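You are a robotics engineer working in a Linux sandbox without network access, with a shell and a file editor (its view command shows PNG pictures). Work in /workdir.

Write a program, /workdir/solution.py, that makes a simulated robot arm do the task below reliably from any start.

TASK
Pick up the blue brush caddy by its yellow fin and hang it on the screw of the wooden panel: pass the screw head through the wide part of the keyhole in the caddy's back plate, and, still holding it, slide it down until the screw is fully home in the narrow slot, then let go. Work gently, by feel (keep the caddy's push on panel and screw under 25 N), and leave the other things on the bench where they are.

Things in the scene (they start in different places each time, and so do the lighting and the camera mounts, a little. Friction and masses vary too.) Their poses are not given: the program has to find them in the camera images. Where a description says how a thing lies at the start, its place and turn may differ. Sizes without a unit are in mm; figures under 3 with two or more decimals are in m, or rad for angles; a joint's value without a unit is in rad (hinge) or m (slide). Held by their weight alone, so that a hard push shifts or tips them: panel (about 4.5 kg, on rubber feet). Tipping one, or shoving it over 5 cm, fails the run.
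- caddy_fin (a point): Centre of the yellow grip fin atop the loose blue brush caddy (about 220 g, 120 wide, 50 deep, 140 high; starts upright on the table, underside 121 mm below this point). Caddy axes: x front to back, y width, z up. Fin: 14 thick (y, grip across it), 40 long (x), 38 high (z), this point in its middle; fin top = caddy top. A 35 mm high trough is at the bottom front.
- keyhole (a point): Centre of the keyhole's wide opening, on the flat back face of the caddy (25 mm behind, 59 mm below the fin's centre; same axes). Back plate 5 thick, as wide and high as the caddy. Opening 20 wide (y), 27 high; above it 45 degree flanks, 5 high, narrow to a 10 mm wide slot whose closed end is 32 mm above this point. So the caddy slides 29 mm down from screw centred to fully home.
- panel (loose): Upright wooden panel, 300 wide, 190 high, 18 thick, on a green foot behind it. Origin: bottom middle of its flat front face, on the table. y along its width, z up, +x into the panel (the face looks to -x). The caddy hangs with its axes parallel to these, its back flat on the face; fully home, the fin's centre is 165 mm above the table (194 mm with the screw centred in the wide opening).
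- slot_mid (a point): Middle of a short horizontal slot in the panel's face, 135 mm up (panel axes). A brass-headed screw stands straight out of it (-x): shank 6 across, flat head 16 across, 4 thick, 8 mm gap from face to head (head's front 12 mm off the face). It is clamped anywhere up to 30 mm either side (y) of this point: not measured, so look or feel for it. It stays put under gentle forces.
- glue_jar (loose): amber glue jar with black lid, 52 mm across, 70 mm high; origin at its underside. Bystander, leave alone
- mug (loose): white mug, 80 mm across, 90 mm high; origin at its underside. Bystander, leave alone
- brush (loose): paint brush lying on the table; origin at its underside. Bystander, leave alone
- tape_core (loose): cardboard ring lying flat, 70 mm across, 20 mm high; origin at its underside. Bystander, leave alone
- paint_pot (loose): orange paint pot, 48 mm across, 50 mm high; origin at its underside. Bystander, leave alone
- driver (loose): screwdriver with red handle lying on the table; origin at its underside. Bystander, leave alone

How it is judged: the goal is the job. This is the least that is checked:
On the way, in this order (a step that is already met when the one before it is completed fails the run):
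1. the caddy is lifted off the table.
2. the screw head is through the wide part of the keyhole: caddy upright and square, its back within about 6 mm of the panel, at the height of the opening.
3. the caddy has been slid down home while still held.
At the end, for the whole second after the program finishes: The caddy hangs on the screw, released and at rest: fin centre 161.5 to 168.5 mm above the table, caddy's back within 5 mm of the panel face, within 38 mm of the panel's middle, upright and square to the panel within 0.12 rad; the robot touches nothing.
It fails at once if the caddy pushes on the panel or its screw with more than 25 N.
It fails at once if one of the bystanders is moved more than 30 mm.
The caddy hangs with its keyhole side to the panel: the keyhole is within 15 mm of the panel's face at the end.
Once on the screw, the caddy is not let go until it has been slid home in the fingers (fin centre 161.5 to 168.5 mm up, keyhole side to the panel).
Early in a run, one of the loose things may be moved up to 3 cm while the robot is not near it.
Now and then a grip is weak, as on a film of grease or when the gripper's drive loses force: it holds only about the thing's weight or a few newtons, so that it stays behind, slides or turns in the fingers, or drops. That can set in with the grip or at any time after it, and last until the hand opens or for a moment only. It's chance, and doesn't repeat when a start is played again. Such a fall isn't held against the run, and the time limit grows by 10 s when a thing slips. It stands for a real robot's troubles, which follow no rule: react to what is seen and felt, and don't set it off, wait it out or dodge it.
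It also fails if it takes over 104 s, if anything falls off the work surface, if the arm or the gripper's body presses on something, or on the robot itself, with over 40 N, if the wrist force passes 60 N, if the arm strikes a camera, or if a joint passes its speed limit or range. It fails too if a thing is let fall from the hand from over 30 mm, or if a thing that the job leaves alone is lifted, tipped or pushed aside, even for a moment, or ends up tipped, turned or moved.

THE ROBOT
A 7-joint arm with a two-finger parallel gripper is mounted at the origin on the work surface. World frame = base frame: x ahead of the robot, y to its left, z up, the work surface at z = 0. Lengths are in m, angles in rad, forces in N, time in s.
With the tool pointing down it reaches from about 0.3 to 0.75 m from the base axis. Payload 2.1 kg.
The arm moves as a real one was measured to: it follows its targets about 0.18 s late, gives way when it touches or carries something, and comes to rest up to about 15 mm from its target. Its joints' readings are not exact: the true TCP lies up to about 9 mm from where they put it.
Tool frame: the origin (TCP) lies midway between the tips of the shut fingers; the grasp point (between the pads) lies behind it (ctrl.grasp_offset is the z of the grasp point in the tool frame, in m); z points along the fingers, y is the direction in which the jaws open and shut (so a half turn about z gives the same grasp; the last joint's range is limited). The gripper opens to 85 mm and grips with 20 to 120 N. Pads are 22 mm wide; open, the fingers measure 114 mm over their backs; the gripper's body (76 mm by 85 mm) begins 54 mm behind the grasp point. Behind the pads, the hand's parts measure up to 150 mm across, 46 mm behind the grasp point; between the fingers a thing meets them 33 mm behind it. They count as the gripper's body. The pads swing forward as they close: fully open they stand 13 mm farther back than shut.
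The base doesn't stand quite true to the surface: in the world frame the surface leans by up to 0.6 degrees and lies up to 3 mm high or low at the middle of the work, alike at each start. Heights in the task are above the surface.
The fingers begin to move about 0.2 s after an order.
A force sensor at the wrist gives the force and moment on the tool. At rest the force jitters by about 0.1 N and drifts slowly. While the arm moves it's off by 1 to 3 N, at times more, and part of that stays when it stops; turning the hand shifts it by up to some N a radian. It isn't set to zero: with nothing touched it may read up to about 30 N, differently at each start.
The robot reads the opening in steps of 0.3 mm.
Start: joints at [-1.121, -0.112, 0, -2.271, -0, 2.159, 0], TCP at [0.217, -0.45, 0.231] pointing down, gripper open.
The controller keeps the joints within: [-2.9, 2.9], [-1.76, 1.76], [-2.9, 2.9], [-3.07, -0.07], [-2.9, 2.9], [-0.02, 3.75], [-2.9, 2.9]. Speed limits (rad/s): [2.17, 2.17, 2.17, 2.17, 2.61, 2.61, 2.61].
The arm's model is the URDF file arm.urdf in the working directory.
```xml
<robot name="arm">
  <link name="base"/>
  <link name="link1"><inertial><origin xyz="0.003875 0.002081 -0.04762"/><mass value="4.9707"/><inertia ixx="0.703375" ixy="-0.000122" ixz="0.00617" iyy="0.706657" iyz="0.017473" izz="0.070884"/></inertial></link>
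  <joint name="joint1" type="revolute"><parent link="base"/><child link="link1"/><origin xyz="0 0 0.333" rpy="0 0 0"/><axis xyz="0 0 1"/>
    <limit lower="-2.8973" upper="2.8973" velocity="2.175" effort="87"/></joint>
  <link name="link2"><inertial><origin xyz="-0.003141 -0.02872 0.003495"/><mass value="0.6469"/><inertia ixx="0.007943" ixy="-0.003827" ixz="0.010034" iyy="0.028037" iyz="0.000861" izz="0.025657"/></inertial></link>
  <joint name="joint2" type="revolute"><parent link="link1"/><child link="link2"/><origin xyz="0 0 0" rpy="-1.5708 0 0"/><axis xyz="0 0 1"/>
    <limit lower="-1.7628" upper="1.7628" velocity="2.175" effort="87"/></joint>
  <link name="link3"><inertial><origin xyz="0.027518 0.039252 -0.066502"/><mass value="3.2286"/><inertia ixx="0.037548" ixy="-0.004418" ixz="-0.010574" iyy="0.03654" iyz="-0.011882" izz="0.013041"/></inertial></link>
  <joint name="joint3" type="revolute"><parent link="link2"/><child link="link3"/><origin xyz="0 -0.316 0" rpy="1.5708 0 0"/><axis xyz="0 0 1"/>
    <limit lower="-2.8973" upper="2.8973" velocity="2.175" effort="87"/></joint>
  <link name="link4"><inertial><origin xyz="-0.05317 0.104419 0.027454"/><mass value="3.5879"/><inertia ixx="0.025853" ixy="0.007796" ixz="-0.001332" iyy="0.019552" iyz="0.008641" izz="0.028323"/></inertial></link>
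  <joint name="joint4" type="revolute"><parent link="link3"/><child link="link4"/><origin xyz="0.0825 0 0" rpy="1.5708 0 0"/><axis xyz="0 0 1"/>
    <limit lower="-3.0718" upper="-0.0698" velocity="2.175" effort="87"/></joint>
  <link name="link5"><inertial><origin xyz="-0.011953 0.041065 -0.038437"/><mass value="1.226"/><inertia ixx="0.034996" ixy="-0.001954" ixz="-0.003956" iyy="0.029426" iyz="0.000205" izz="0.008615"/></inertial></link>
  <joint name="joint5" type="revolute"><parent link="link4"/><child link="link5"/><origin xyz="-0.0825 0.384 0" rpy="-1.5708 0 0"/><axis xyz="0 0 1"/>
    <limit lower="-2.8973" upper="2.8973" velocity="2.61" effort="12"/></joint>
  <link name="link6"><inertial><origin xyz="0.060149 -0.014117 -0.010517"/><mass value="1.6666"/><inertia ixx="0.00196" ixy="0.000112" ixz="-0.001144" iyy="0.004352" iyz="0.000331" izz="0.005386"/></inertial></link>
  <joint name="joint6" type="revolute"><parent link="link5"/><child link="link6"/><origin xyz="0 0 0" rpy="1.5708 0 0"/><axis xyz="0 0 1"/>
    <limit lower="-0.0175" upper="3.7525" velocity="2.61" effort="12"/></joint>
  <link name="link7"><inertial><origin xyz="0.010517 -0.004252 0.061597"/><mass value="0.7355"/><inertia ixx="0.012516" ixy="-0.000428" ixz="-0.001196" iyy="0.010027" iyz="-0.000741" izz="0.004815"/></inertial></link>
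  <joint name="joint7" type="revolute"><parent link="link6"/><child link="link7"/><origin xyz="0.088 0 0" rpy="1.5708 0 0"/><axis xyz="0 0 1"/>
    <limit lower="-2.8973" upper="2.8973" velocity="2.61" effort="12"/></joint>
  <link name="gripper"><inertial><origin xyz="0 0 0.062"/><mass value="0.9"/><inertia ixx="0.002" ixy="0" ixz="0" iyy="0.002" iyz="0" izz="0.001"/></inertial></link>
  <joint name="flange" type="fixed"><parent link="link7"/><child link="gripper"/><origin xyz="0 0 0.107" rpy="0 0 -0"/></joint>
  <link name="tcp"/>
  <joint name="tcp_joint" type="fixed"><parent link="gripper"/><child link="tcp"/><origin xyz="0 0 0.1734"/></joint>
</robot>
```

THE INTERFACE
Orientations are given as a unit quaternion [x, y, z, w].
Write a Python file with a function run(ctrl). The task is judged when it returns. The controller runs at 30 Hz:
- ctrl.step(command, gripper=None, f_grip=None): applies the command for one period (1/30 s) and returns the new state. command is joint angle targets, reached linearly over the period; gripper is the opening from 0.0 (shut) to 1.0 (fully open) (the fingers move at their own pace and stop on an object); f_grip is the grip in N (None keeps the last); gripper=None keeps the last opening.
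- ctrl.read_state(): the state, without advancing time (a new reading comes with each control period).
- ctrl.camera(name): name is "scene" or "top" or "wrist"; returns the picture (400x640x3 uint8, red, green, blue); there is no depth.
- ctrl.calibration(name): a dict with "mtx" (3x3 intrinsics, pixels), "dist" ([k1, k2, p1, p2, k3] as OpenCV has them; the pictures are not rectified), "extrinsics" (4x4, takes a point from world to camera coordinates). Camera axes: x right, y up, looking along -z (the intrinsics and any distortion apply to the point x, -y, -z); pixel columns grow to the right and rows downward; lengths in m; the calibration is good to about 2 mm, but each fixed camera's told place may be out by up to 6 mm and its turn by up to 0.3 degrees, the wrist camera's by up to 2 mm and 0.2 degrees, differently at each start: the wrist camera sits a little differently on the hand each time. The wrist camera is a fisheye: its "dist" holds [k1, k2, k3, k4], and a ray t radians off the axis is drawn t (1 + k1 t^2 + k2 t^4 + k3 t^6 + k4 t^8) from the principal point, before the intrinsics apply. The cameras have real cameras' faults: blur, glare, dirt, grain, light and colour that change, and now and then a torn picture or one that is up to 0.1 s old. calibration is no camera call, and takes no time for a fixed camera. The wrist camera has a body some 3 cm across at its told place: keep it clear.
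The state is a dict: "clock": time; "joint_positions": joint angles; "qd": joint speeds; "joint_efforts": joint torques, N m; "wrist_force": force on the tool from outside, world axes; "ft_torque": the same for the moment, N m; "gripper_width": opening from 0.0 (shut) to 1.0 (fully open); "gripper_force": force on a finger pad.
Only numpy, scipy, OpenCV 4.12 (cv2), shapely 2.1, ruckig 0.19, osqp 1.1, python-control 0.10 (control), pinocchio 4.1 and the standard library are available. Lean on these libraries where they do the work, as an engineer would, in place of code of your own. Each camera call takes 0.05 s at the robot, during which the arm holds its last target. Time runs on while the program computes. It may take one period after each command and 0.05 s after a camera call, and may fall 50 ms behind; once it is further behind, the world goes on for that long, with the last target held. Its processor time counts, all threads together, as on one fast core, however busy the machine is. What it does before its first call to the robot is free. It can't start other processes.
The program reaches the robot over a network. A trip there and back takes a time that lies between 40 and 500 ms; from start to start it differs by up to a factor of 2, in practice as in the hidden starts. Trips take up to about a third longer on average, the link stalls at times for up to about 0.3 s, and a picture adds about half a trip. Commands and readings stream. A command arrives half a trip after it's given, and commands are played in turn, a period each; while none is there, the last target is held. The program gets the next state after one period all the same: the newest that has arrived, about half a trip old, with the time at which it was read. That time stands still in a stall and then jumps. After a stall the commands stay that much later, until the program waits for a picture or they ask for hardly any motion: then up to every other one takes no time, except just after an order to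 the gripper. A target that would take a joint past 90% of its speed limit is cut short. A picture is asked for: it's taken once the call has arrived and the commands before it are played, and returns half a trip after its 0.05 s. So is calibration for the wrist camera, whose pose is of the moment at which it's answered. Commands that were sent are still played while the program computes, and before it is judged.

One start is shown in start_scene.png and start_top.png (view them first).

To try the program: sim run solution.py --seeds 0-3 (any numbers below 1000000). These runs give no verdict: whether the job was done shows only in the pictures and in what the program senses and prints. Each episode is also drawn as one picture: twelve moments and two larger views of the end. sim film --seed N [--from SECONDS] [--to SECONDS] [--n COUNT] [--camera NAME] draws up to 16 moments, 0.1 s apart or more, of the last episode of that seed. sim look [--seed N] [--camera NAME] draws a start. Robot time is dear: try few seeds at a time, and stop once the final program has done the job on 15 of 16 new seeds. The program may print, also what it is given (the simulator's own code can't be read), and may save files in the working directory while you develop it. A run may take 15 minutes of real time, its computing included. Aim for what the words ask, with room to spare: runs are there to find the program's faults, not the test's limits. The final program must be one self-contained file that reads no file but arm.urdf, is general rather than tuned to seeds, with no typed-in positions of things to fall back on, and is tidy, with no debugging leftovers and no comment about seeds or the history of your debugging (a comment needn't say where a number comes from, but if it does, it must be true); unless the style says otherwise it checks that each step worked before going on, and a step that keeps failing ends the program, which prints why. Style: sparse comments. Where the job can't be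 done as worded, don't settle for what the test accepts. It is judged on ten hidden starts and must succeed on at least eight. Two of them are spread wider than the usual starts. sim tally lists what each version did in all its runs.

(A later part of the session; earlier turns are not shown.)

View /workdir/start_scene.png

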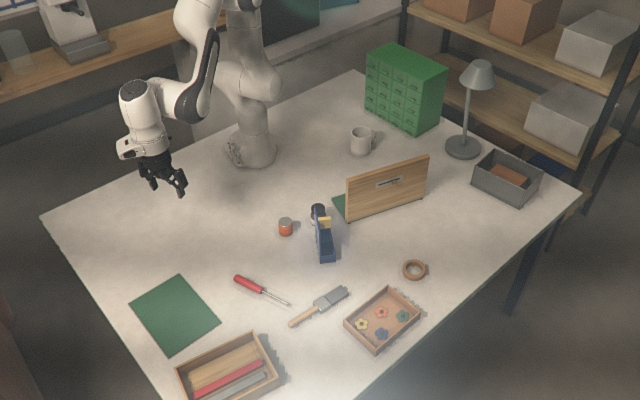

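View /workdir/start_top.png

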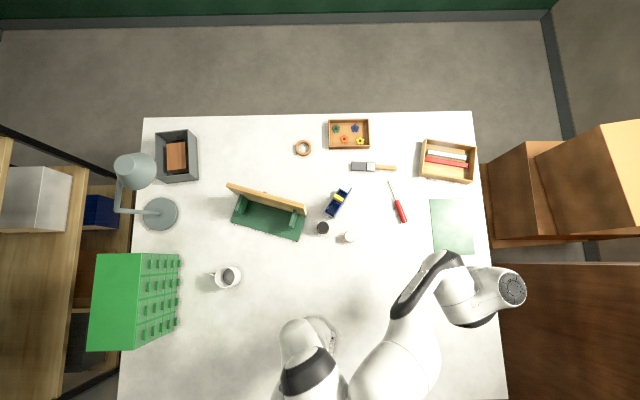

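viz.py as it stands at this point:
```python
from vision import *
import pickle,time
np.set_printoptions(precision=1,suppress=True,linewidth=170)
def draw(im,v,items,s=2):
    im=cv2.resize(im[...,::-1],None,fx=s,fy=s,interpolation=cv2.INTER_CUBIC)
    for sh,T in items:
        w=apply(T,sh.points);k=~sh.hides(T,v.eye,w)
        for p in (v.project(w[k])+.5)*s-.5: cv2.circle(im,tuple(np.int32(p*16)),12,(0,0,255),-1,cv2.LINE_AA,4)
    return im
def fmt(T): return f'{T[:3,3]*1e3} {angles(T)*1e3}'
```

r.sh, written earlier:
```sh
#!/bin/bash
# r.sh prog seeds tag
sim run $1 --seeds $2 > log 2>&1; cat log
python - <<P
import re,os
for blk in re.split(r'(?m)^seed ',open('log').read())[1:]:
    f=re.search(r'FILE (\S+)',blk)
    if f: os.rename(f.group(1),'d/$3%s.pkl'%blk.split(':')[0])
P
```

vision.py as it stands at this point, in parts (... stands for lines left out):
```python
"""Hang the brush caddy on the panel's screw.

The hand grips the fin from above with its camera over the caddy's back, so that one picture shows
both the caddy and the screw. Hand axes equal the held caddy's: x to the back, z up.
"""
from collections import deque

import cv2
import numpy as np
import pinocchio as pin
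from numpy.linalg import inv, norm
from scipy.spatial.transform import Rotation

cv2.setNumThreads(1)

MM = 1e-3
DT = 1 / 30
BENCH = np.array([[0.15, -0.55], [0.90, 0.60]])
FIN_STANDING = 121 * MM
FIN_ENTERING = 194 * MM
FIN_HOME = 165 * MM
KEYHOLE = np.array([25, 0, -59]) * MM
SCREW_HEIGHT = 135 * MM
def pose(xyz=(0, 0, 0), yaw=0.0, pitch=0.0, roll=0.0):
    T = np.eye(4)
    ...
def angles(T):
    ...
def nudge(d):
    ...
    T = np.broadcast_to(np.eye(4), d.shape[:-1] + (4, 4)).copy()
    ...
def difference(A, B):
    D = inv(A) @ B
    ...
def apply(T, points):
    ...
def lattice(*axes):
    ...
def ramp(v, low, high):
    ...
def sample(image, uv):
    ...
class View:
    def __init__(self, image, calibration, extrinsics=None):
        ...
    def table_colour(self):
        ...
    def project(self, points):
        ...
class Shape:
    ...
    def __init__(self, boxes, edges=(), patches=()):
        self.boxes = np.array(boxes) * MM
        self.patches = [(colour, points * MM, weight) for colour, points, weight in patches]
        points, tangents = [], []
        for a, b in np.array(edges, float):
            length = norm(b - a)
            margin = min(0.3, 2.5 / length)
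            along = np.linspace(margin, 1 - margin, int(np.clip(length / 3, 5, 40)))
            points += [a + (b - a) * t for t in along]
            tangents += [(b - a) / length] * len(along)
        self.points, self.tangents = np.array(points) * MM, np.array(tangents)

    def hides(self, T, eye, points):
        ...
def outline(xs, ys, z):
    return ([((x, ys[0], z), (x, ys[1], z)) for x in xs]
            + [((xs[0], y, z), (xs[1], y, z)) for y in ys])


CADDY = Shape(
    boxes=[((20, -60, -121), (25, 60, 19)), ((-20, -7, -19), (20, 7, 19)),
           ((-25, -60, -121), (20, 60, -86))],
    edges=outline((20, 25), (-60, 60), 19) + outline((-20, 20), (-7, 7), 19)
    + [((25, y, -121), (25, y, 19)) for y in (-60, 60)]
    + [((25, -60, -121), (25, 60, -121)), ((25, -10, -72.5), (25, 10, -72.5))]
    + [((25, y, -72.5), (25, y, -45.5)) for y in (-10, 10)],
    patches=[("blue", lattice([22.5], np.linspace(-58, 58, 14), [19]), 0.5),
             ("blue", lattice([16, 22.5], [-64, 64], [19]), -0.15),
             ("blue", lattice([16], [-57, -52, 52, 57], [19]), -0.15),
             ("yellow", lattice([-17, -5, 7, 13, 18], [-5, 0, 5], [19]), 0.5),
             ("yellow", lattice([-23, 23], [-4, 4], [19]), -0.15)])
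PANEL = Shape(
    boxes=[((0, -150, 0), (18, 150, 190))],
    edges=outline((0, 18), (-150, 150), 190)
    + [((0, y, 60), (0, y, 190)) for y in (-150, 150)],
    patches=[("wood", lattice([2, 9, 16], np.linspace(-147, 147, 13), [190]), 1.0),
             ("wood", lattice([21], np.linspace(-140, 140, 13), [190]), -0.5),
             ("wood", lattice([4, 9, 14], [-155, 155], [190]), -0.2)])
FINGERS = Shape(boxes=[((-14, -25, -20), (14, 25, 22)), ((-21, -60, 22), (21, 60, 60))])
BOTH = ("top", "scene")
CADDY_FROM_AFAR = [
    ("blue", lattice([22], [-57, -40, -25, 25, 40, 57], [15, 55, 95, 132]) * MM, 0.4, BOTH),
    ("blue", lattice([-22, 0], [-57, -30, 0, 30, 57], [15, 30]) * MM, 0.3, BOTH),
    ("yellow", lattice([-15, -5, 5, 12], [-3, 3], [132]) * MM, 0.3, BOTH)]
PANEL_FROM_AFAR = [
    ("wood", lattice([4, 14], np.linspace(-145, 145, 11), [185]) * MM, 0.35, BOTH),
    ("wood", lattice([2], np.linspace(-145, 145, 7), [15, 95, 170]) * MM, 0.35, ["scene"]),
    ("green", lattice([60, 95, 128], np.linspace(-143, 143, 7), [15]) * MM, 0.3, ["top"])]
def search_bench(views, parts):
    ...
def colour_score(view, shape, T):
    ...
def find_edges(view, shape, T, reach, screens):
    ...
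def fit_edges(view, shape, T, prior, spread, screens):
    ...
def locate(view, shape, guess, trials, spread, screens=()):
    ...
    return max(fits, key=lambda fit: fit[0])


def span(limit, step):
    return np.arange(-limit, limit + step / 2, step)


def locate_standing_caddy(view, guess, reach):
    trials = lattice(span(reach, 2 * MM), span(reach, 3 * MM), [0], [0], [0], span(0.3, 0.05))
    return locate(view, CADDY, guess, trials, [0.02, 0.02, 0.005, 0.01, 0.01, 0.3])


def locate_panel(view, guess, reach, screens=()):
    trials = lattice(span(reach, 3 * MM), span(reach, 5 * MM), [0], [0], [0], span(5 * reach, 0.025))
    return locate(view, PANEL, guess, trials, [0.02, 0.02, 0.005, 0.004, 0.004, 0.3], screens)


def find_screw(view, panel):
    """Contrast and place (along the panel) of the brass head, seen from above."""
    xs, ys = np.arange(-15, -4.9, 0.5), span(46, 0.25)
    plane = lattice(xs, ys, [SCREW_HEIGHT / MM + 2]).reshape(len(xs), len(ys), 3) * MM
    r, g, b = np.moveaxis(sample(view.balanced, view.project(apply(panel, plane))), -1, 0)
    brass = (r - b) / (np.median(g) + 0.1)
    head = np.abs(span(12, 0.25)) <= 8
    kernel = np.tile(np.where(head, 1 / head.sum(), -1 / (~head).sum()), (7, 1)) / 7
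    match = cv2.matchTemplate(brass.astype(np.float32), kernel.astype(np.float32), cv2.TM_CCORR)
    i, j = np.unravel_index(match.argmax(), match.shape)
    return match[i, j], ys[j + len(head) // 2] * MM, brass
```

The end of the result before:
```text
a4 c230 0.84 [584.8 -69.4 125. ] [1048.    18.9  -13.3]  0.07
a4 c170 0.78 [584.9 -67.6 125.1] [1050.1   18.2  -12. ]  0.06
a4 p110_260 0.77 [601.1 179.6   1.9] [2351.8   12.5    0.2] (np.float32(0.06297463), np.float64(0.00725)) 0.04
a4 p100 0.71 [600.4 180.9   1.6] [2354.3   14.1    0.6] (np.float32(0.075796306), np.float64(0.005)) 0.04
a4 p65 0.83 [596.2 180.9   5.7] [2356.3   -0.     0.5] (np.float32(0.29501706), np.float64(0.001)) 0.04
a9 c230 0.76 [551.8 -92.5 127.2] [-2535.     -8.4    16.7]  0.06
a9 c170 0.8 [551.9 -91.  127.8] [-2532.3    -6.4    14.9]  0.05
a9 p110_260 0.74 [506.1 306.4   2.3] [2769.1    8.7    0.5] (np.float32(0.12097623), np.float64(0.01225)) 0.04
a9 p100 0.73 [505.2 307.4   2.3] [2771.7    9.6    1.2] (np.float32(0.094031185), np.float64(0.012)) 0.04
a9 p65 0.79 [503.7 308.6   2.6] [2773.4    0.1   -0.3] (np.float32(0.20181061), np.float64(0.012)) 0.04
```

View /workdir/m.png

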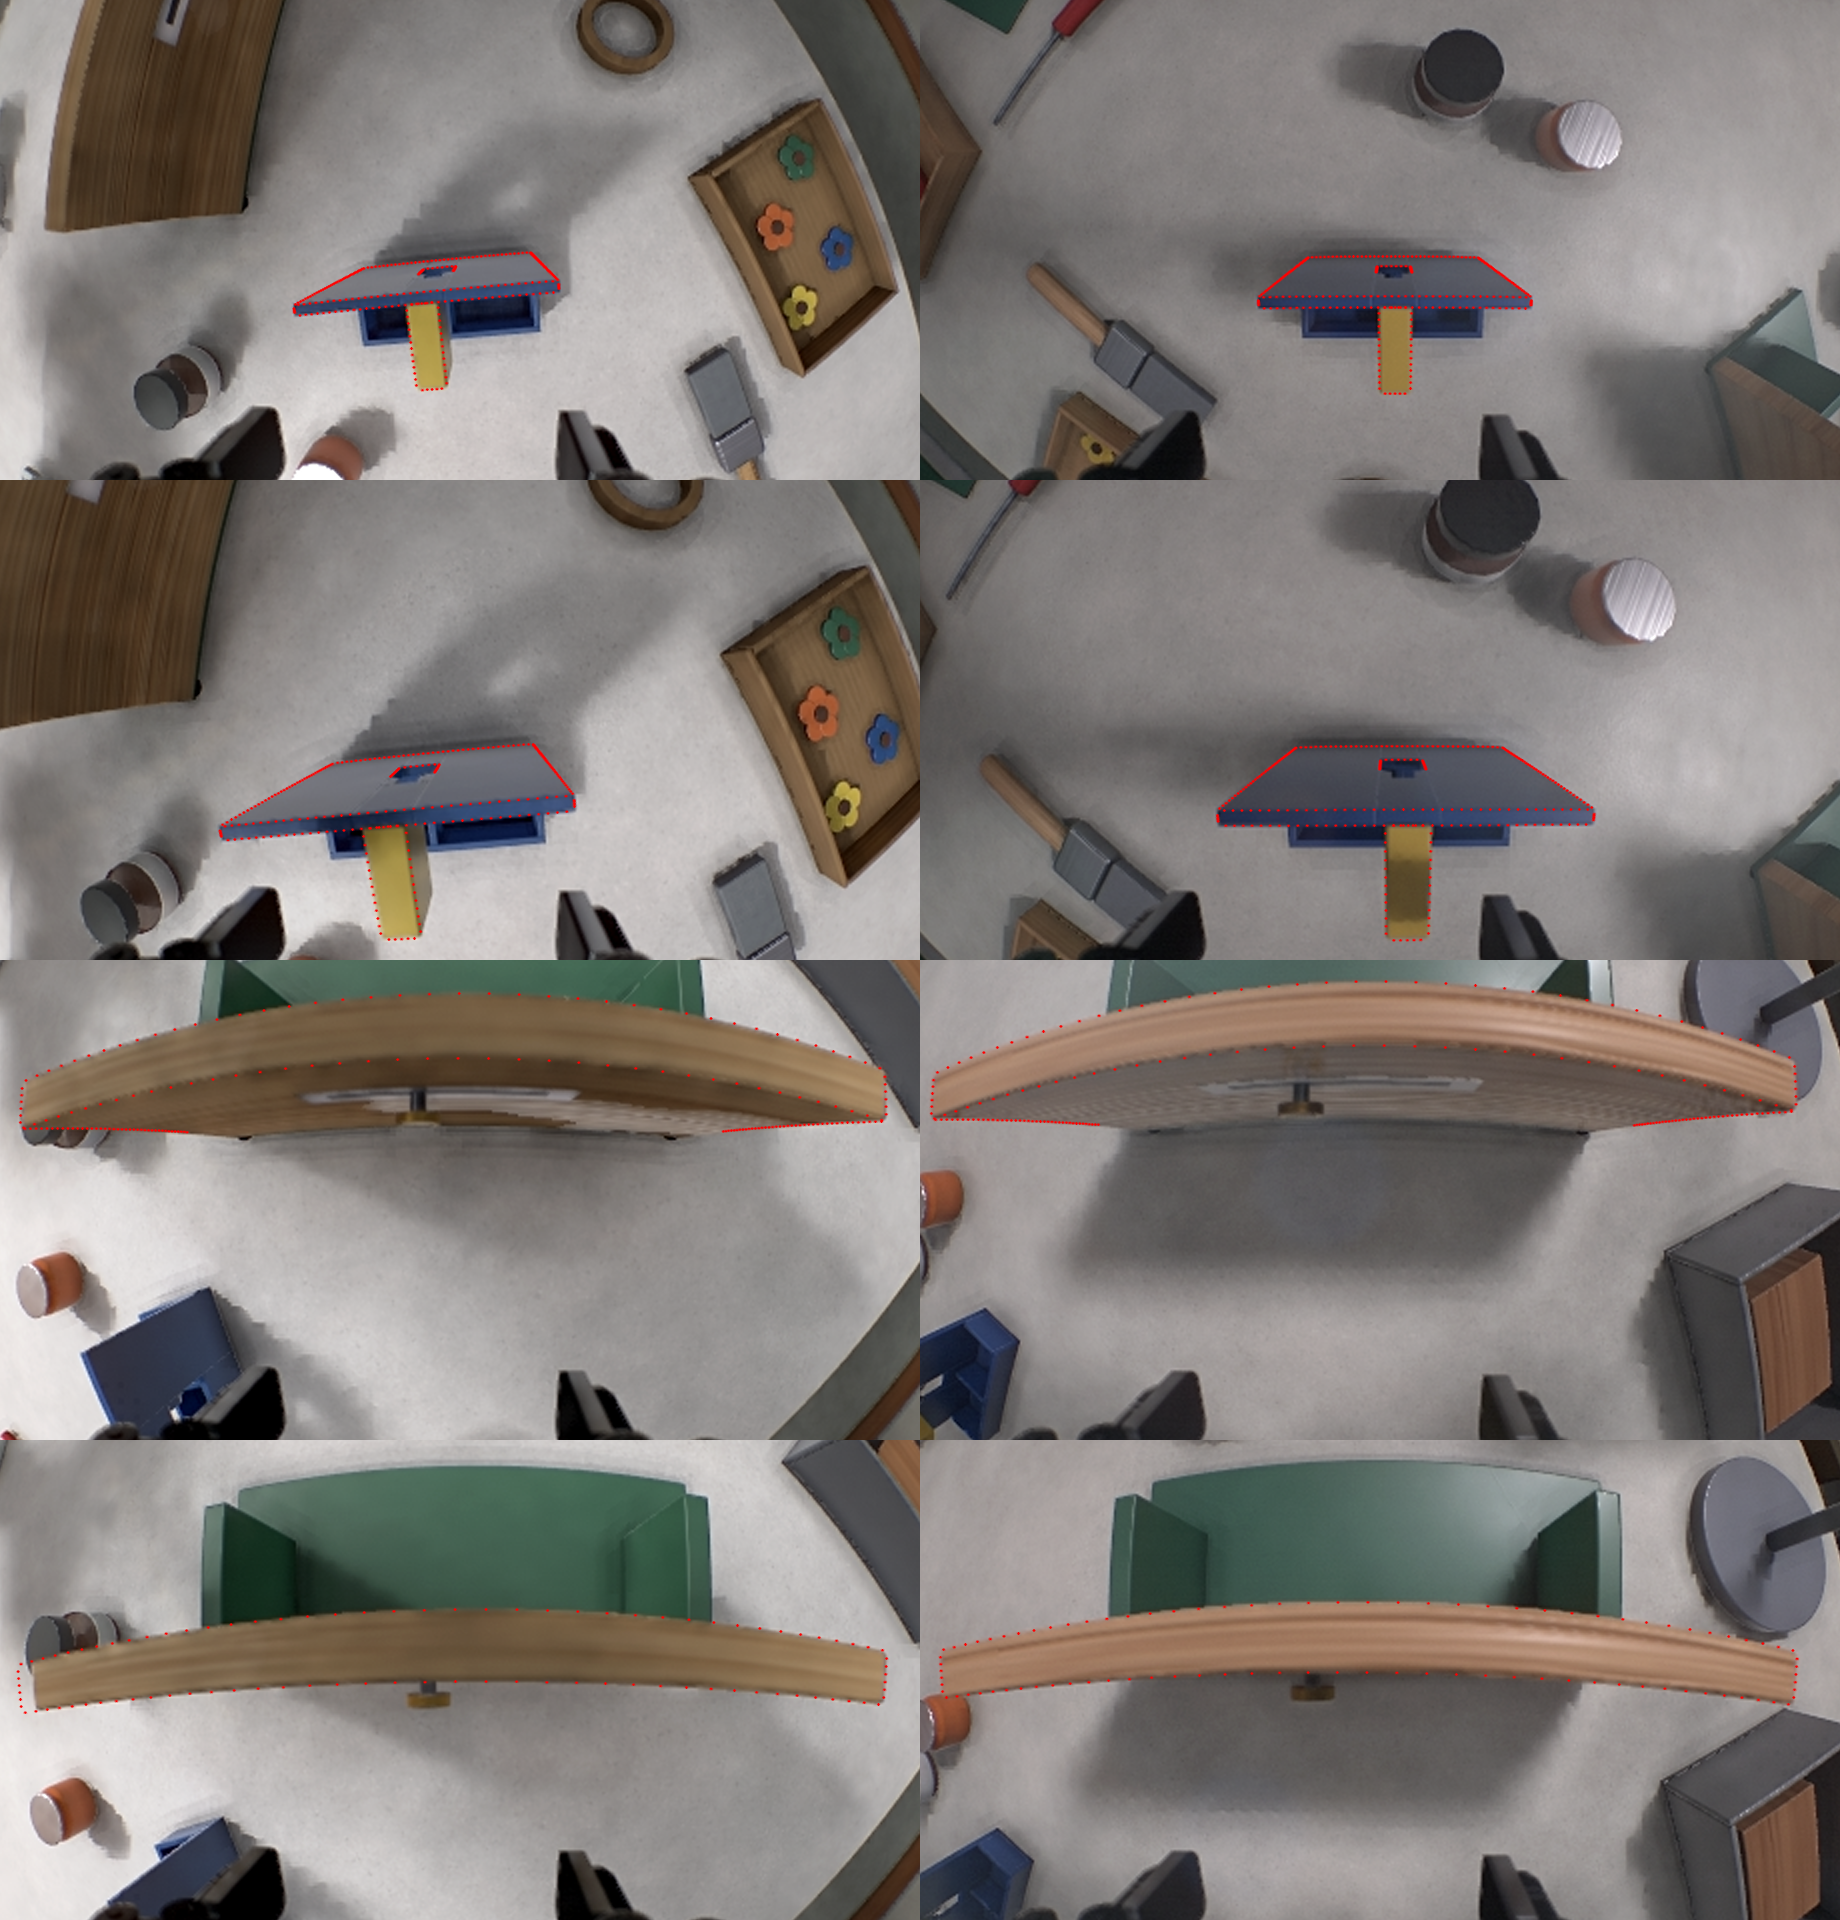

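```bash
cd /workdir; cat > t4.py <<'E'
from viz import *
for f in ('a4','a9'):
    D=pickle.load(open(f'd/{f}.pkl','rb'));Ts=[]
    for l,im,c,s in D['pics'][2:]:
        v=View(im,c)
        if l!='p65':
            q,T=locate(v,PANEL,D['P'],lattice(span(.03,.003),span(.03,.005),[0],[0],[0],span(.15,.025)),[.02,.02,.02,.03,.03,.3]);T0=T
        else:
            q,T=fit_edges(v,PANEL,T0,T0,[.02,.02,.02,.0005,.0005,.3],())
        print(f,l,fmt(T))
        def pk(P,ax,n=1):
            g=norm(np.gradient(sample(v.opponent,v.project(apply(T,P*MM))).mean(1),axis=0),axis=1)
            i=[k for k in range(1,len(g)-1) if g[k]>=g[k-1] and g[k]>g[k+1]];i=sorted(i,key=lambda k:-g[k])[:n];return np.sort(P[i,0,ax])
        for z in (5,15,25): print('  rear z',z,pk(lattice(np.arange(115,160,.25),np.linspace(-80,80,20),[z]).reshape(-1,20,3),0))
        for z in (80,100,120):
            print('  brace z',z,[pk(lattice(np.linspace(50,65,8),s*np.arange(100,160,.25),[z]).reshape(8,-1,3).swapaxes(0,1),1,2) for s in (-1,1)],pk(lattice(np.arange(65,120,.25),[-128,128],[z]).reshape(-1,2,3),0))
E
OMP_NUM_THREADS=1 python t4.py
```

```text
a4 p110_260 [602.1 177.9   1.2] [2353.    24.8   10.1]
  rear z 5 [131.8]
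  rear z 15 [127.5]
  rear z 25 [123.]
  brace z 80 [array([-129. , -128.2]), array([129.8, 130.2])] [98.]
  brace z 100 [array([-121.2, -120.5]), array([109. , 120.5])] [66.5]
  brace z 120 [array([-113. , -100.5]), array([100.5, 111. ])] [99.5]
a4 p100 [601.7 180.2   0.8] [2356.8   24.1   11.8]
  rear z 5 [132.8]
  rear z 15 [127.8]
  rear z 25 [122.5]
  brace z 80 [array([-132.5, -131. ]), array([122.8, 135.5])] [102.5]
  brace z 100 [array([-121.5, -108.2]), array([111.2, 122.8])] [100.8]
  brace z 120 [array([-111.2, -101. ]), array([110.2, 118.2])] [85.2]
a4 p65 [602.6 180.7   1.9] [2356.5   24.1   11.8]
  rear z 5 [132.5]
  rear z 15 [128.2]
  rear z 25 [124.2]
  brace z 80 [array([-132.2, -131.8]), array([121.5, 134.2])] [96.8]
  brace z 100 [array([-121.2, -108. ]), array([110.8, 122.5])] [81.8]
  brace z 120 [array([-110.8, -100.5]), array([110.5, 115. ])] [90.]
a9 p110_260 [507.  305.    1.9] [2771.1   18.9   15.7]
  rear z 5 [132.5]
  rear z 15 [128.2]
  rear z 25 [123.5]
  brace z 80 [array([-116. , -114.5]), array([118. , 131.5])] [98.]
  brace z 100 [array([-108. , -106.8]), array([109. , 121.5])] [114.8]
  brace z 120 [array([-111.5, -102. ]), array([102.2, 111.8])] [118.2]
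a9 p100 [506.1 307.    1.8] [2774.7   16.6   16.2]
  rear z 5 [133.2]
  rear z 15 [127.8]
  rear z 25 [122.5]
  brace z 80 [array([-116.8, -115.8]), array([136.2, 137.5])] [103.5]
  brace z 100 [array([-121.5, -109. ]), array([111.2, 124. ])] [108.8]
  brace z 120 [array([-111.8, -100.5]), array([100.8, 110.8])] [98.]
a9 p65 [506.4 307.3   2.6] [2774.1   16.6   16.2]
  rear z 5 [132.5]
  rear z 15 [128.5]
  rear z 25 [124.5]
  brace z 80 [array([-131.2, -117.2]), array([121.8, 136. ])] [97.5]
  brace z 100 [array([-121.5, -109. ]), array([110.5, 123.2])] [109.5]
  brace z 120 [array([-111.8, -100.2]), array([101. , 110.5])] [119.]
```

```bash
cd /workdir; python - <<'E'
s=open('vision.py').read()
s=s.replace("from collections import deque\n\n","").replace("from scipy.spatial","from ruckig import InputParameter, Ruckig, Synchronization, Trajectory\nfrom scipy.spatial")
s=s.replace('''    edges=outline((0, 18), (-150, 150), 190)
    + [((0, y, 60), (0, y, 190)) for y in (-150, 150)],''','''    edges=outline((0, 18), (-150, 150), 190) + [((128, -115, 15), (128, 115, 15))]
    + [((0, y, 60), (0, y, 190)) for y in (-150, 150)]
    + [((22, y, 100), (68, y, 100)) for y in (-122, 122)],''')
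s=s.replace('''    patches=[("wood", lattice([2, 9, 16], np.linspace(-147, 147, 13), [190]), 1.0),
             ("wood", lattice([21], np.linspace(-140, 140, 13), [190]), -0.5),
             ("wood", lattice([4, 9, 14], [-155, 155], [190]), -0.2)])''','''    patches=[("wood", lattice([2, 9, 16], np.linspace(-130, 130, 7), [190]), 0.7),
             ("wood", lattice([4, 14], [-147, -143, 143, 147], [190]), 0.3),
             ("wood", lattice([21], np.linspace(-140, 140, 9), [190]), -0.5),
             ("wood", lattice([4, 14], [-157, -153, 153, 157], [190]), -0.3)])''')
s=s.replace("lattice([22.5], np.linspace(-58","lattice([21.5], np.linspace(-58").replace("np.clip(length / 3, 5, 40)","np.clip(length / 2, 6, 40)")
s=s[:s.index("def locate_standing_caddy")]+'''def locate_free_caddy(view, guess, reach, screens):
    trials = lattice(span(reach, 2 * MM), span(reach, 3 * MM), [0], [0], [0], span(8 * reach, 0.05))
    return locate(view, CADDY, guess, trials, [0.02, 0.02, 0.005, 0.015, 0.015, 0.3], screens)


def locate_held_caddy(view, guess, screens):
    trials = lattice(span(8 * MM, 2 * MM), [0], span(12 * MM, 3 * MM), [0], span(0.24, 0.06), [0])
    spread = [0.005, 0.002, 0.005, 0.01, 0.02, 0.02]
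    unmoved = locate(view, CADDY, guess, np.zeros((1, 6)), spread, screens)
    moved = locate(view, CADDY, guess, trials, spread, screens)
    return moved if moved[0] > unmoved[0] + 0.08 else unmoved


def locate_panel(view, guess, reach, screens):
    trials = lattice(span(reach, 3 * MM), span(reach, 3 * MM), [0], [0], [0], span(4 * reach, 0.03))
    return locate(view, PANEL, guess, trials, [0.02, 0.02, 0.005, 0.01, 0.015, 0.3], screens)


'''+s[s.index("def find_screw"):].replace(", brass\n","\n")
s=s.replace("    return np.arange(-limit, limit + step / 2, step)","    return step * np.arange(-round(limit / step), round(limit / step) + 1)")
open('vision.py','w').write(s)
E
cat > control.py <<'E'


# Arm

class Failure(Exception):
    pass


class Slip(Exception):
    pass


class Arm:
    """Moves the hand. The arm is a soft spring with dry friction in its joints, so each target is
    offset by the stretch that overcomes friction and supplies the wanted force."""

    JOINT_SPRING = np.diag([40.0, 30, 50, 25, 35, 25, 10])
    FLANGE_SPRING = np.diag([400.0, 400, 400, 15, 15, 15])
    FRICTION = np.array([[-0.9, -1.05, -0.75, -1.25, -0.5, -0.45, -0.68],
                         [0.75, 1.15, 0.85, 1.25, 0.5, 0.5, 0.37]])
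    SOLVED = [0, 1, 3, 4, 5, 6]
    REACH = 0.775

    def __init__(self, ctrl):
        self.ctrl = ctrl
        self.model = pin.buildModelFromUrdf("arm.urdf")
        self.data = self.model.createData()
        self.flange = self.model.getFrameId("gripper")
        tcp = self.model.frames[self.model.getFrameId("tcp")].placement
        offset = (self.model.frames[self.flange].placement.inverse() * tcp).homogeneous
        self.flange_to_hand = offset @ pose([0, 0, ctrl.grasp_offset], pitch=np.pi)
        self.state = ctrl.read_state()
        self.q = self.joints
        self.friction = self.FRICTION.copy()
        self.drive = np.zeros(7)
        self.torque = np.zeros(7)
        self.weight = 0.0
        self.press = np.zeros(3)
        self.holding = False
        self.optics = ctrl.calibration("wrist")
        self.camera_from_hand = np.array(self.optics["extrinsics"]) @ self.hand

    @property
    def joints(self):
        return np.array(self.state["joint_positions"])

    @property
    def hand(self):
        return self.forward(self.joints)

    @property
    def force(self):
        return np.array(self.state["wrist_force"])

    @property
    def opening(self):
        return self.state["gripper_width"] * 85 * MM

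    def forward(self, q):
        pin.framesForwardKinematics(self.model, self.data, q)
        return self.data.oMf[self.flange].homogeneous @ self.flange_to_hand

    def jacobian(self, q):
        return pin.computeFrameJacobian(self.model, self.data, q, self.flange, pin.LOCAL_WORLD_ALIGNED)

    def inverse(self, hand, swivel, q):
        goal, q = hand @ inv(self.flange_to_hand), q.copy()
        q[2] = swivel
        for _ in range(20):
            J = self.jacobian(q)[:, self.SOLVED]
            now = pin.updateFramePlacement(self.model, self.data, self.flange)
            error = np.r_[goal[:3, 3] - now.translation, pin.log3(goal[:3, :3] @ now.rotation.T)]
            if norm(error) < 1e-6:
                return q
            step = np.linalg.solve(J.T @ J + 1e-6 * np.eye(6), J.T @ error)
            q[self.SOLVED] += step / max(1, norm(step) / 0.3)
        return None

    def plan(self, hand, speed):
        """Joint path along a straight line; the elbow swings aside if the last joint needs it."""
        here = self.forward(self.q)
        start = np.r_[here[:3, 3], angles(here), self.q[2]]
        goal = np.r_[hand[:3, 3], angles(hand), 0]
        far = norm((goal - start)[:3]) > 0.06
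        facing = np.arctan2(start[1], start[0]) + np.pi - self.q[6]
        start[3] += 2 * np.pi * np.round((facing - start[3]) / (2 * np.pi))
        facing = np.arctan2(goal[1], goal[0]) + np.pi if far else start[3]
        goal[3] += 2 * np.pi * np.round((facing - goal[3]) / (2 * np.pi))
        request, trajectory = InputParameter(7), Trajectory(7)
        request.current_position = start
        request.max_velocity = [speed] * 3 + [1.3, 0.5, 0.5, 0.6]
        request.max_acceleration = [0.5] * 3 + [2.5, 1.5, 1.5, 1.2]
        request.max_jerk = [3.0] * 3 + [15.0] * 4
        request.synchronization = Synchronization.Phase
        swivels = [self.q[2]] if abs(self.q[2]) < 0.2 or not far else []
        margin = 0.12 if far else 0.03
        for goal[6] in swivels + [0, 0.3, -0.3, 0.6, -0.6, 0.9, -0.9, 1.2, -1.2]:
            request.target_position = goal
            Ruckig(7).calculate(request, trajectory)
            path = [self.q]
            for t in np.arange(DT, trajectory.duration + DT + 1e-9, DT):
                x = trajectory.at_time(min(t, trajectory.duration))[0]
                path.append(self.inverse(pose(x[:3], *x[3:6]), x[6], path[-1]))
                if path[-1] is None:
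                    break
            else:
                room = np.minimum(path - self.model.lowerPositionLimit,
                                  self.model.upperPositionLimit - path)
                if room.min() > 0.02 and room[-1].min() > margin:
                    return np.array(path)
        raise Failure(f"the hand cannot reach {np.round(hand[:3, 3], 3)}")

    def spring_and_load(self):
        J = self.jacobian(self.q)
        flange = pin.updateFramePlacement(self.model, self.data, self.flange).homogeneous
        fin, keyhole = apply(flange @ self.flange_to_hand, [[0.008, 0, 0], KEYHOLE]) - flange[:3, 3]
        lift = np.array([0, 0, self.weight])
        wrench = np.r_[lift + self.press, np.cross(fin, lift) + np.cross(keyhole, self.press)]
        return self.JOINT_SPRING + J.T @ self.FLANGE_SPRING @ J, J.T @ wrench

    def step(self, **gripper):
        spring, load = self.spring_and_load()
        low, high = self.friction
        wanted = load + (high + low) / 2 + self.drive * (high - low) / 2
        self.torque += 0.6 * (wanted - self.torque)
        self.target = np.clip(self.q + np.linalg.solve(spring, self.torque),
                              self.model.lowerPositionLimit, self.model.upperPositionLimit)
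        self.state = self.ctrl.step(self.target, **gripper)
        if self.holding and self.opening < 8 * MM:
            raise Slip("the caddy left the fingers")

    def wait(self, seconds):
        for _ in range(round(seconds / DT)):
            self.step()

    def catch_up(self):
        """Wait until the commands sent so far have been played."""
        self.ctrl.calibration("wrist")
        self.step()

    def come_to_rest(self):
        self.wait(0.15)
        self.catch_up()
        history = []
        for _ in range(45):
            now = self.state["clock"]
            earlier = [q for t, q in history if t < now - 0.09]
            if earlier and np.abs(self.joints - earlier[-1]).max() < 6e-4:
                return
            history.append((now, self.joints))
            self.step()

    def relax(self):
        self.q, self.drive, self.press = self.joints, np.zeros(7), np.zeros(3)

    def move(self, hand, speed=0.25, limit=20.0):
        """Returns False if a force over the limit stopped the move."""
        path = self.plan(hand, speed)
        moving = np.ptp(path, axis=0) > 5e-4
        free = self.force
        for q in path[1:]:
            self.drive = moving * np.where(np.abs(q - self.q) > 1e-6, np.sign(q - self.q), self.drive)
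            self.q = q
            self.step()
            if norm(self.force - free) > limit:
                self.relax()
                return False
        return True

    def travel(self, hand, speed=0.25):
        if not self.move(hand, speed):
            raise Failure("the hand ran into something")

    def reach(self, hand, speed=0.25, tolerance=1.0 * MM, tries=3):
        """Move through free space, and correct what is left while learning the friction."""
        for _ in range(tries):
            self.travel(hand, speed)
            self.come_to_rest()
            spring, load = self.spring_and_load()
            needed = spring @ (self.target - self.joints) - load
            for row, sign in enumerate((-1, 1)):
                learnt = np.clip(needed, self.FRICTION[row] - 0.6, self.FRICTION[row] + 0.6)
                self.friction[row] = np.where(self.drive == sign, learnt, self.friction[row])
            self.relax()
            error = difference(hand, self.hand)
            if norm(error[:3] + np.cross(error[3:], KEYHOLE)) + 0.05 * norm(error[3:]) < tolerance:
                return

    def grip(self, opening):
        self.step(gripper=opening / (85 * MM), f_grip=GRIP_FORCE)
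        self.wait(0.3)
        self.catch_up()
        for _ in range(15):
            before = self.state
            self.wait(0.15)
            if (self.state["clock"] > before["clock"] + 0.09
                    and abs(self.state["gripper_width"] - before["gripper_width"]) < 0.005):
                return

    def look(self):
        image = self.ctrl.camera("wrist")
        self.state = self.ctrl.read_state()
        return View(image, self.optics, self.camera_from_hand @ inv(self.hand))


# The job

GRIP_FORCE = 80.0
OPEN = 55 * MM
WEIGHT = 2.2
CARRY_LIFT = 0.098
STANDOFF = 34 * MM
GOOD_FIT = 0.35


def shifted(T, dz):
    return pose([0, 0, dz]) @ T


class Job:
    def __init__(self, ctrl):
        self.ctrl = ctrl
        self.arm = Arm(ctrl)
        self.caddy = self.panel = self.screw = None
        self.held = self.gripped = np.eye(4)

    def report(self, text):
        print(f"{self.arm.state['clock']:5.1f} s  {text}")

    def survey(self):
        for _ in range(4):
            views = {c: View(self.ctrl.camera(c), self.ctrl.calibration(c)) for c in BOTH}
            caddy_score, caddy = search_bench(views, CADDY_FROM_AFAR)
            panel_score, panel = search_bench(views, PANEL_FROM_AFAR)
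            if caddy_score > 0.25 and panel_score > 0.35:
                self.caddy, self.panel = shifted(caddy, FIN_STANDING), panel
                return
        raise Failure("cannot find the standing caddy and the panel")

    def see(self, what, fit):
        for _ in range(3):
            view = self.arm.look()
            quality, T = fit(view)
            if quality > GOOD_FIT:
                return view, T
        raise Slip(f"cannot make out {what}")

    def see_free_caddy(self, reach):
        _, self.caddy = self.see("the caddy", lambda view: locate_free_caddy(
            view, self.caddy, reach, [(PANEL, self.panel)]))

    def see_held_caddy(self):
        view, self.caddy = self.see("the caddy in the hand", lambda view: locate_held_caddy(
            view, self.arm.hand @ self.held, [(FINGERS, self.arm.hand), (PANEL, self.panel)]))
        self.held = inv(self.arm.hand) @ self.caddy
        return view

    def see_both(self, reach=6 * MM):
        for _ in range(3):
            view = self.see_held_caddy()
            quality, panel = locate_panel(view, self.panel, reach,
                                          [(FINGERS, self.arm.hand), (CADDY, self.caddy)])
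            if quality > GOOD_FIT:
                self.panel = panel
                return view
            reach = 45 * MM
        raise Failure("cannot make out the panel")

    def check_grip(self):
        moved = difference(self.gripped, self.held)
        if norm(moved[:3]) > 4 * MM or norm(moved[3:]) > 0.05:
            raise Slip("the caddy moved in the fingers")

    def hand_for(self, gap, y, z):
        """Hand pose that holds the caddy square to the panel, its back gap off the face."""
        return self.panel @ pose([-gap - KEYHOLE[0], y, z]) @ inv(self.held)

    def placement(self):
        """Gap, place along the panel and fin height, all judged at the keyhole; and the skew."""
        T = inv(self.panel) @ self.caddy
        x, y, z = apply(T, KEYHOLE)
        return -x, y, z - KEYHOLE[2], norm(pin.log3(T[:3, :3]))

    def pick(self):
        arm = self.arm
        arm.reach(shifted(self.caddy, 0.09), 0.35, tries=1)
        self.see_free_caddy(45 * MM)
        for _ in range(3):
            arm.reach(shifted(self.caddy, 0.045), 0.15, tries=1)
            self.see_free_caddy(6 * MM)
            error = difference(shifted(self.caddy, 0.045), arm.hand)
            if norm(error[:2]) < 4 * MM and norm(error[3:]) < 0.04:
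                break
        else:
            raise Failure("cannot line the hand up over the fin")
        arm.step(gripper=OPEN / (85 * MM))
        arm.reach(self.caddy, 0.08, tolerance=1.5 * MM)
        arm.grip(0)
        if abs(arm.opening - 14 * MM) > 4 * MM:
            raise Slip("the fingers missed the fin")
        arm.holding = True
        self.held = inv(arm.hand) @ self.caddy
        self.see_held_caddy()
        self.gripped, self.table = self.held, self.caddy
        arm.relax()
        arm.weight = WEIGHT
        arm.reach(shifted(arm.hand, 0.02), 0.08, tries=1)
        self.see_held_caddy()
        self.check_grip()
        self.report("caddy lifted")

    def carry(self):
        arm = self.arm
        arm.travel(shifted(self.table @ inv(self.held), CARRY_LIFT), 0.15)
        x, y, z = apply(inv(self.panel), arm.forward(arm.q)[:3, 3])
        if x > -0.05 or x > -0.09 and abs(y) > 0.15:
            wide = np.sign(y) * max(abs(y), 0.26)
            for corner in ([x, wide, z], [-0.12, wide, z]):
                hand = arm.forward(arm.q)
                hand[:3, 3] = apply(self.panel, corner)
                arm.travel(hand, 0.15)
        arm.reach(self.hand_for(0.09, np.clip(y, -0.12, 0.12), z), 0.2, tries=1)
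        self.see_both(45 * MM)
        self.check_grip()
        arm.reach(self.hand_for(STANDOFF + 4 * MM, self.screw or 0, FIN_ENTERING + 0.015), 0.15, tries=1)

    def see_screw(self):
        for _ in range(3):
            contrast, y = find_screw(self.see_both(), self.panel)
            self.check_grip()
            if contrast > 0.05:
                self.screw = y
                return
        raise Failure("cannot see the screw")

    def line_up(self, offset):
        self.see_screw()
        self.arm.reach(self.hand_for(STANDOFF, self.screw, FIN_ENTERING), 0.08, tries=1)
        self.see_screw()
        for _ in range(4):
            self.arm.reach(self.hand_for(19 * MM, self.screw + offset, FIN_ENTERING), 0.05, 0.8 * MM)
            self.see_both()
            self.check_grip()
            gap, y, z, skew = self.placement()
            if abs(y - self.screw - offset) < 0.8 * MM and abs(z - FIN_ENTERING) < 2 * MM and skew < 0.02:
                return

    def push(self, hand, press):
        """Slow move into contact, ending with a light force given in the panel's axes."""
        arm = self.arm
        if arm.move(hand, 0.02, limit=9.0):
            arm.press = self.panel[:3, :3] @ press
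        arm.come_to_rest()
        self.see_both()
        return self.placement()

    def enter(self, offset):
        gap, _, z, skew = self.push(self.hand_for(-1 * MM, self.screw + offset, FIN_ENTERING), [2, 0, 0])
        return gap < 2.5 * MM

    def slide_home(self):
        free = self.arm.force
        gap, _, z, skew = self.push(self.hand_for(0, self.screw, FIN_HOME - 1 * MM), [1.5, 0, -3])
        support = (self.arm.force - free)[2]
        self.report(f"gap {gap / MM:.1f} mm, fin at {z / MM:.1f} mm, screw bears {support:.1f} N")
        return abs(z - FIN_HOME) < 3 * MM and gap < 4 * MM and support > 1.0

    def back_off(self):
        arm = self.arm
        gap, y, z, _ = self.placement()
        arm.relax()
        if gap < 9 * MM:
            arm.move(self.hand_for(1 * MM, self.screw, FIN_ENTERING), 0.02, limit=9.0)
        if not arm.move(self.hand_for(STANDOFF, self.screw, FIN_ENTERING), 0.04, limit=9.0):
            raise Failure("the caddy is caught on the screw")
        arm.come_to_rest()
        arm.relax()

    def hang(self):
        for offset in np.array([0, 0, 2, -2]) * MM:
            self.line_up(offset)
            if self.enter(offset):
                self.report("screw head through the keyhole")
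                if self.slide_home():
                    return
            self.report("not on the screw, backing off")
            self.back_off()
        raise Failure("the keyhole does not go onto the screw")

    def let_go(self):
        arm = self.arm
        arm.relax()
        arm.holding, arm.weight = False, 0.0
        arm.wait(0.2)
        arm.grip(OPEN)
        arm.relax()
        arm.reach(self.caddy @ pose([-3 * MM, 0, 0.06]) @ pose(), 0.08, tries=1)

    def check_hanging(self):
        self.see_free_caddy(6 * MM)
        gap, y, z, skew = self.placement()
        self.report(f"hanging: gap {gap / MM:.1f} mm, fin at {z / MM:.1f} mm, skew {skew:.3f} rad")

    def run(self):
        self.survey()
        self.pick()
        self.carry()
        self.hang()
        self.let_go()
        self.check_hanging()


def run(ctrl):
    try:
        Job(ctrl).run()
    except (Failure, Slip) as reason:
        print("Stopped:", reason)
E
cat > dbg_tail.py <<'E'

import pickle as _pk, time as _t, traceback as _tb
np.set_printoptions(precision=1,suppress=True,linewidth=200)
_R=dict(pics=[],log=[],fits=[],fixed=[])
def _f(T): return f'{T[:3,3]*1e3}{angles(T)*1e3}'
class _C:
    def __init__(s,c): s.c=c
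    def __getattr__(s,n): return getattr(s.c,n)
    def camera(s,n):
        s.last=s.c.camera(n)
        if n!='wrist': _R['fixed'].append((n,s.last,s.c.calibration(n)))
        return s.last
    def step(s,u,**k):
        st=s.c.step(u,**k);_R['log'].append((u,st));return st
_look=Arm.look
def look(s):
    v=_look(s);_R['pics'].append(dict(im=s.ctrl.last,cal=s.optics,E=s.camera_from_hand@inv(s.hand),hand=s.hand,st=s.state,fits=[]));return v
Arm.look=look
def _wrap(n):
    f=globals()[n]
    def g(view,*a):
        r=f(view,*a);_R['pics'][-1]['fits'].append((n,a[0],r));P=_R['pics'][-1]
        if n=='find_screw': print(f'      screw {r[0]:.2f} {r[1]*1e3:.1f}')
        else: print(f"   #{len(_R['pics'])-1} {P['st']['clock']:.1f} {n[7:]} q={r[0]:.2f}",_f(inv(P['hand'])@r[1] if 'held' in n else r[1]))
        return r
    globals()[n]=g
for _n in ('locate_free_caddy','locate_held_caddy','locate_panel','find_screw'): _wrap(_n)
_sb=Job.see_both
def sb(s,*a):
    v=_sb(s,*a);print('      place',np.array(s.placement())*1e3,'F',s.panel[:3,:3].T@s.arm.force,'grip',round(s.arm.state['gripper_force']),round(s.arm.opening*1e3,1));return v
Job.see_both=sb
_cr=Arm.come_to_rest
def cr(s):
    _cr(s);print(f"      rest {s.state['clock']:.1f}",difference(s.forward(s.q),s.hand)*1e3,s.drive.astype(int))
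Arm.come_to_rest=cr
_run=run
def run(ctrl):
    try: _run(_C(ctrl))
    except Exception: print(_tb.format_exc())
    f='d/x_%d.pkl'%(_t.time()*1e6);print('FILE',f);_pk.dump(_R,open(f,'wb'))
E
cat > mk.sh <<'E'
cat vision.py control.py > solution.py; cat solution.py dbg_tail.py > dbg.py
E
sh mk.sh; time ./r.sh dbg.py 4 b
```

```text
seed 4: ran (7.25 s, 0.31 s of it while the program computed)
  peaks (forces smoothed over 0.04 s; joint_speed as a share of its limit): {'wrist_N': 1.42, 'joint_speed': 0.76}
  printed:
          rest 3.3 [ 1.3  1.1 -0.4  3.9  0.5  1.9] [ 1  1  0  1  1 -1  1]
       #0 3.5 free_caddy q=0.85 [594.  -84.8 125.5][1048.8   19.1  -14. ]
          rest 5.2 [-0.1  2.4 -2.9  5.2 -3.8 -2.6] [-1  1  0 -1 -1  1 -1]
       #1 5.4 free_caddy q=0.17 [597.8 -74.8 134.5][976.6  -0.6   5.8]
       #2 5.7 free_caddy q=0.17 [598.  -74.7 135.2][976.    0.5   6. ]
       #3 5.9 free_caddy q=0.17 [598.3 -74.5 136.1][978.6   2.3   6.2]
    Stopped: cannot make out the caddy
    FILE d/x_1799214692998508.pkl
seed 4 drawn, picture: /workdir/pics/film_20_4.png
1 run

real	0m12.627s
user	0m0.063s
sys	0m0.021s
```

```bash
cd /workdir; cat > show.py <<'E'
from viz import *
import sys
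R=pickle.load(open(f'd/{sys.argv[1]}.pkl','rb'));o=[]
for i in map(int,sys.argv[2:]):
    P=R['pics'][i];v=View(P['im'],P['cal'],P['E'])
    im=draw(P['im'],v,[(PANEL if 'panel' in n else CADDY,r[1]) for n,g,r in P['fits'] if n!='find_screw'])[60:620,160:1080].copy()
    cv2.putText(im,str(i),(10,30),0,1,(0,255,255),2);o.append(im)
if len(o)%2:o.append(o[0]*0)
cv2.imwrite('m.png',np.vstack([np.hstack(o[i:i+2]) for i in range(0,len(o),2)]))
E
python show.py b4 0 1
```

View /workdir/m.png

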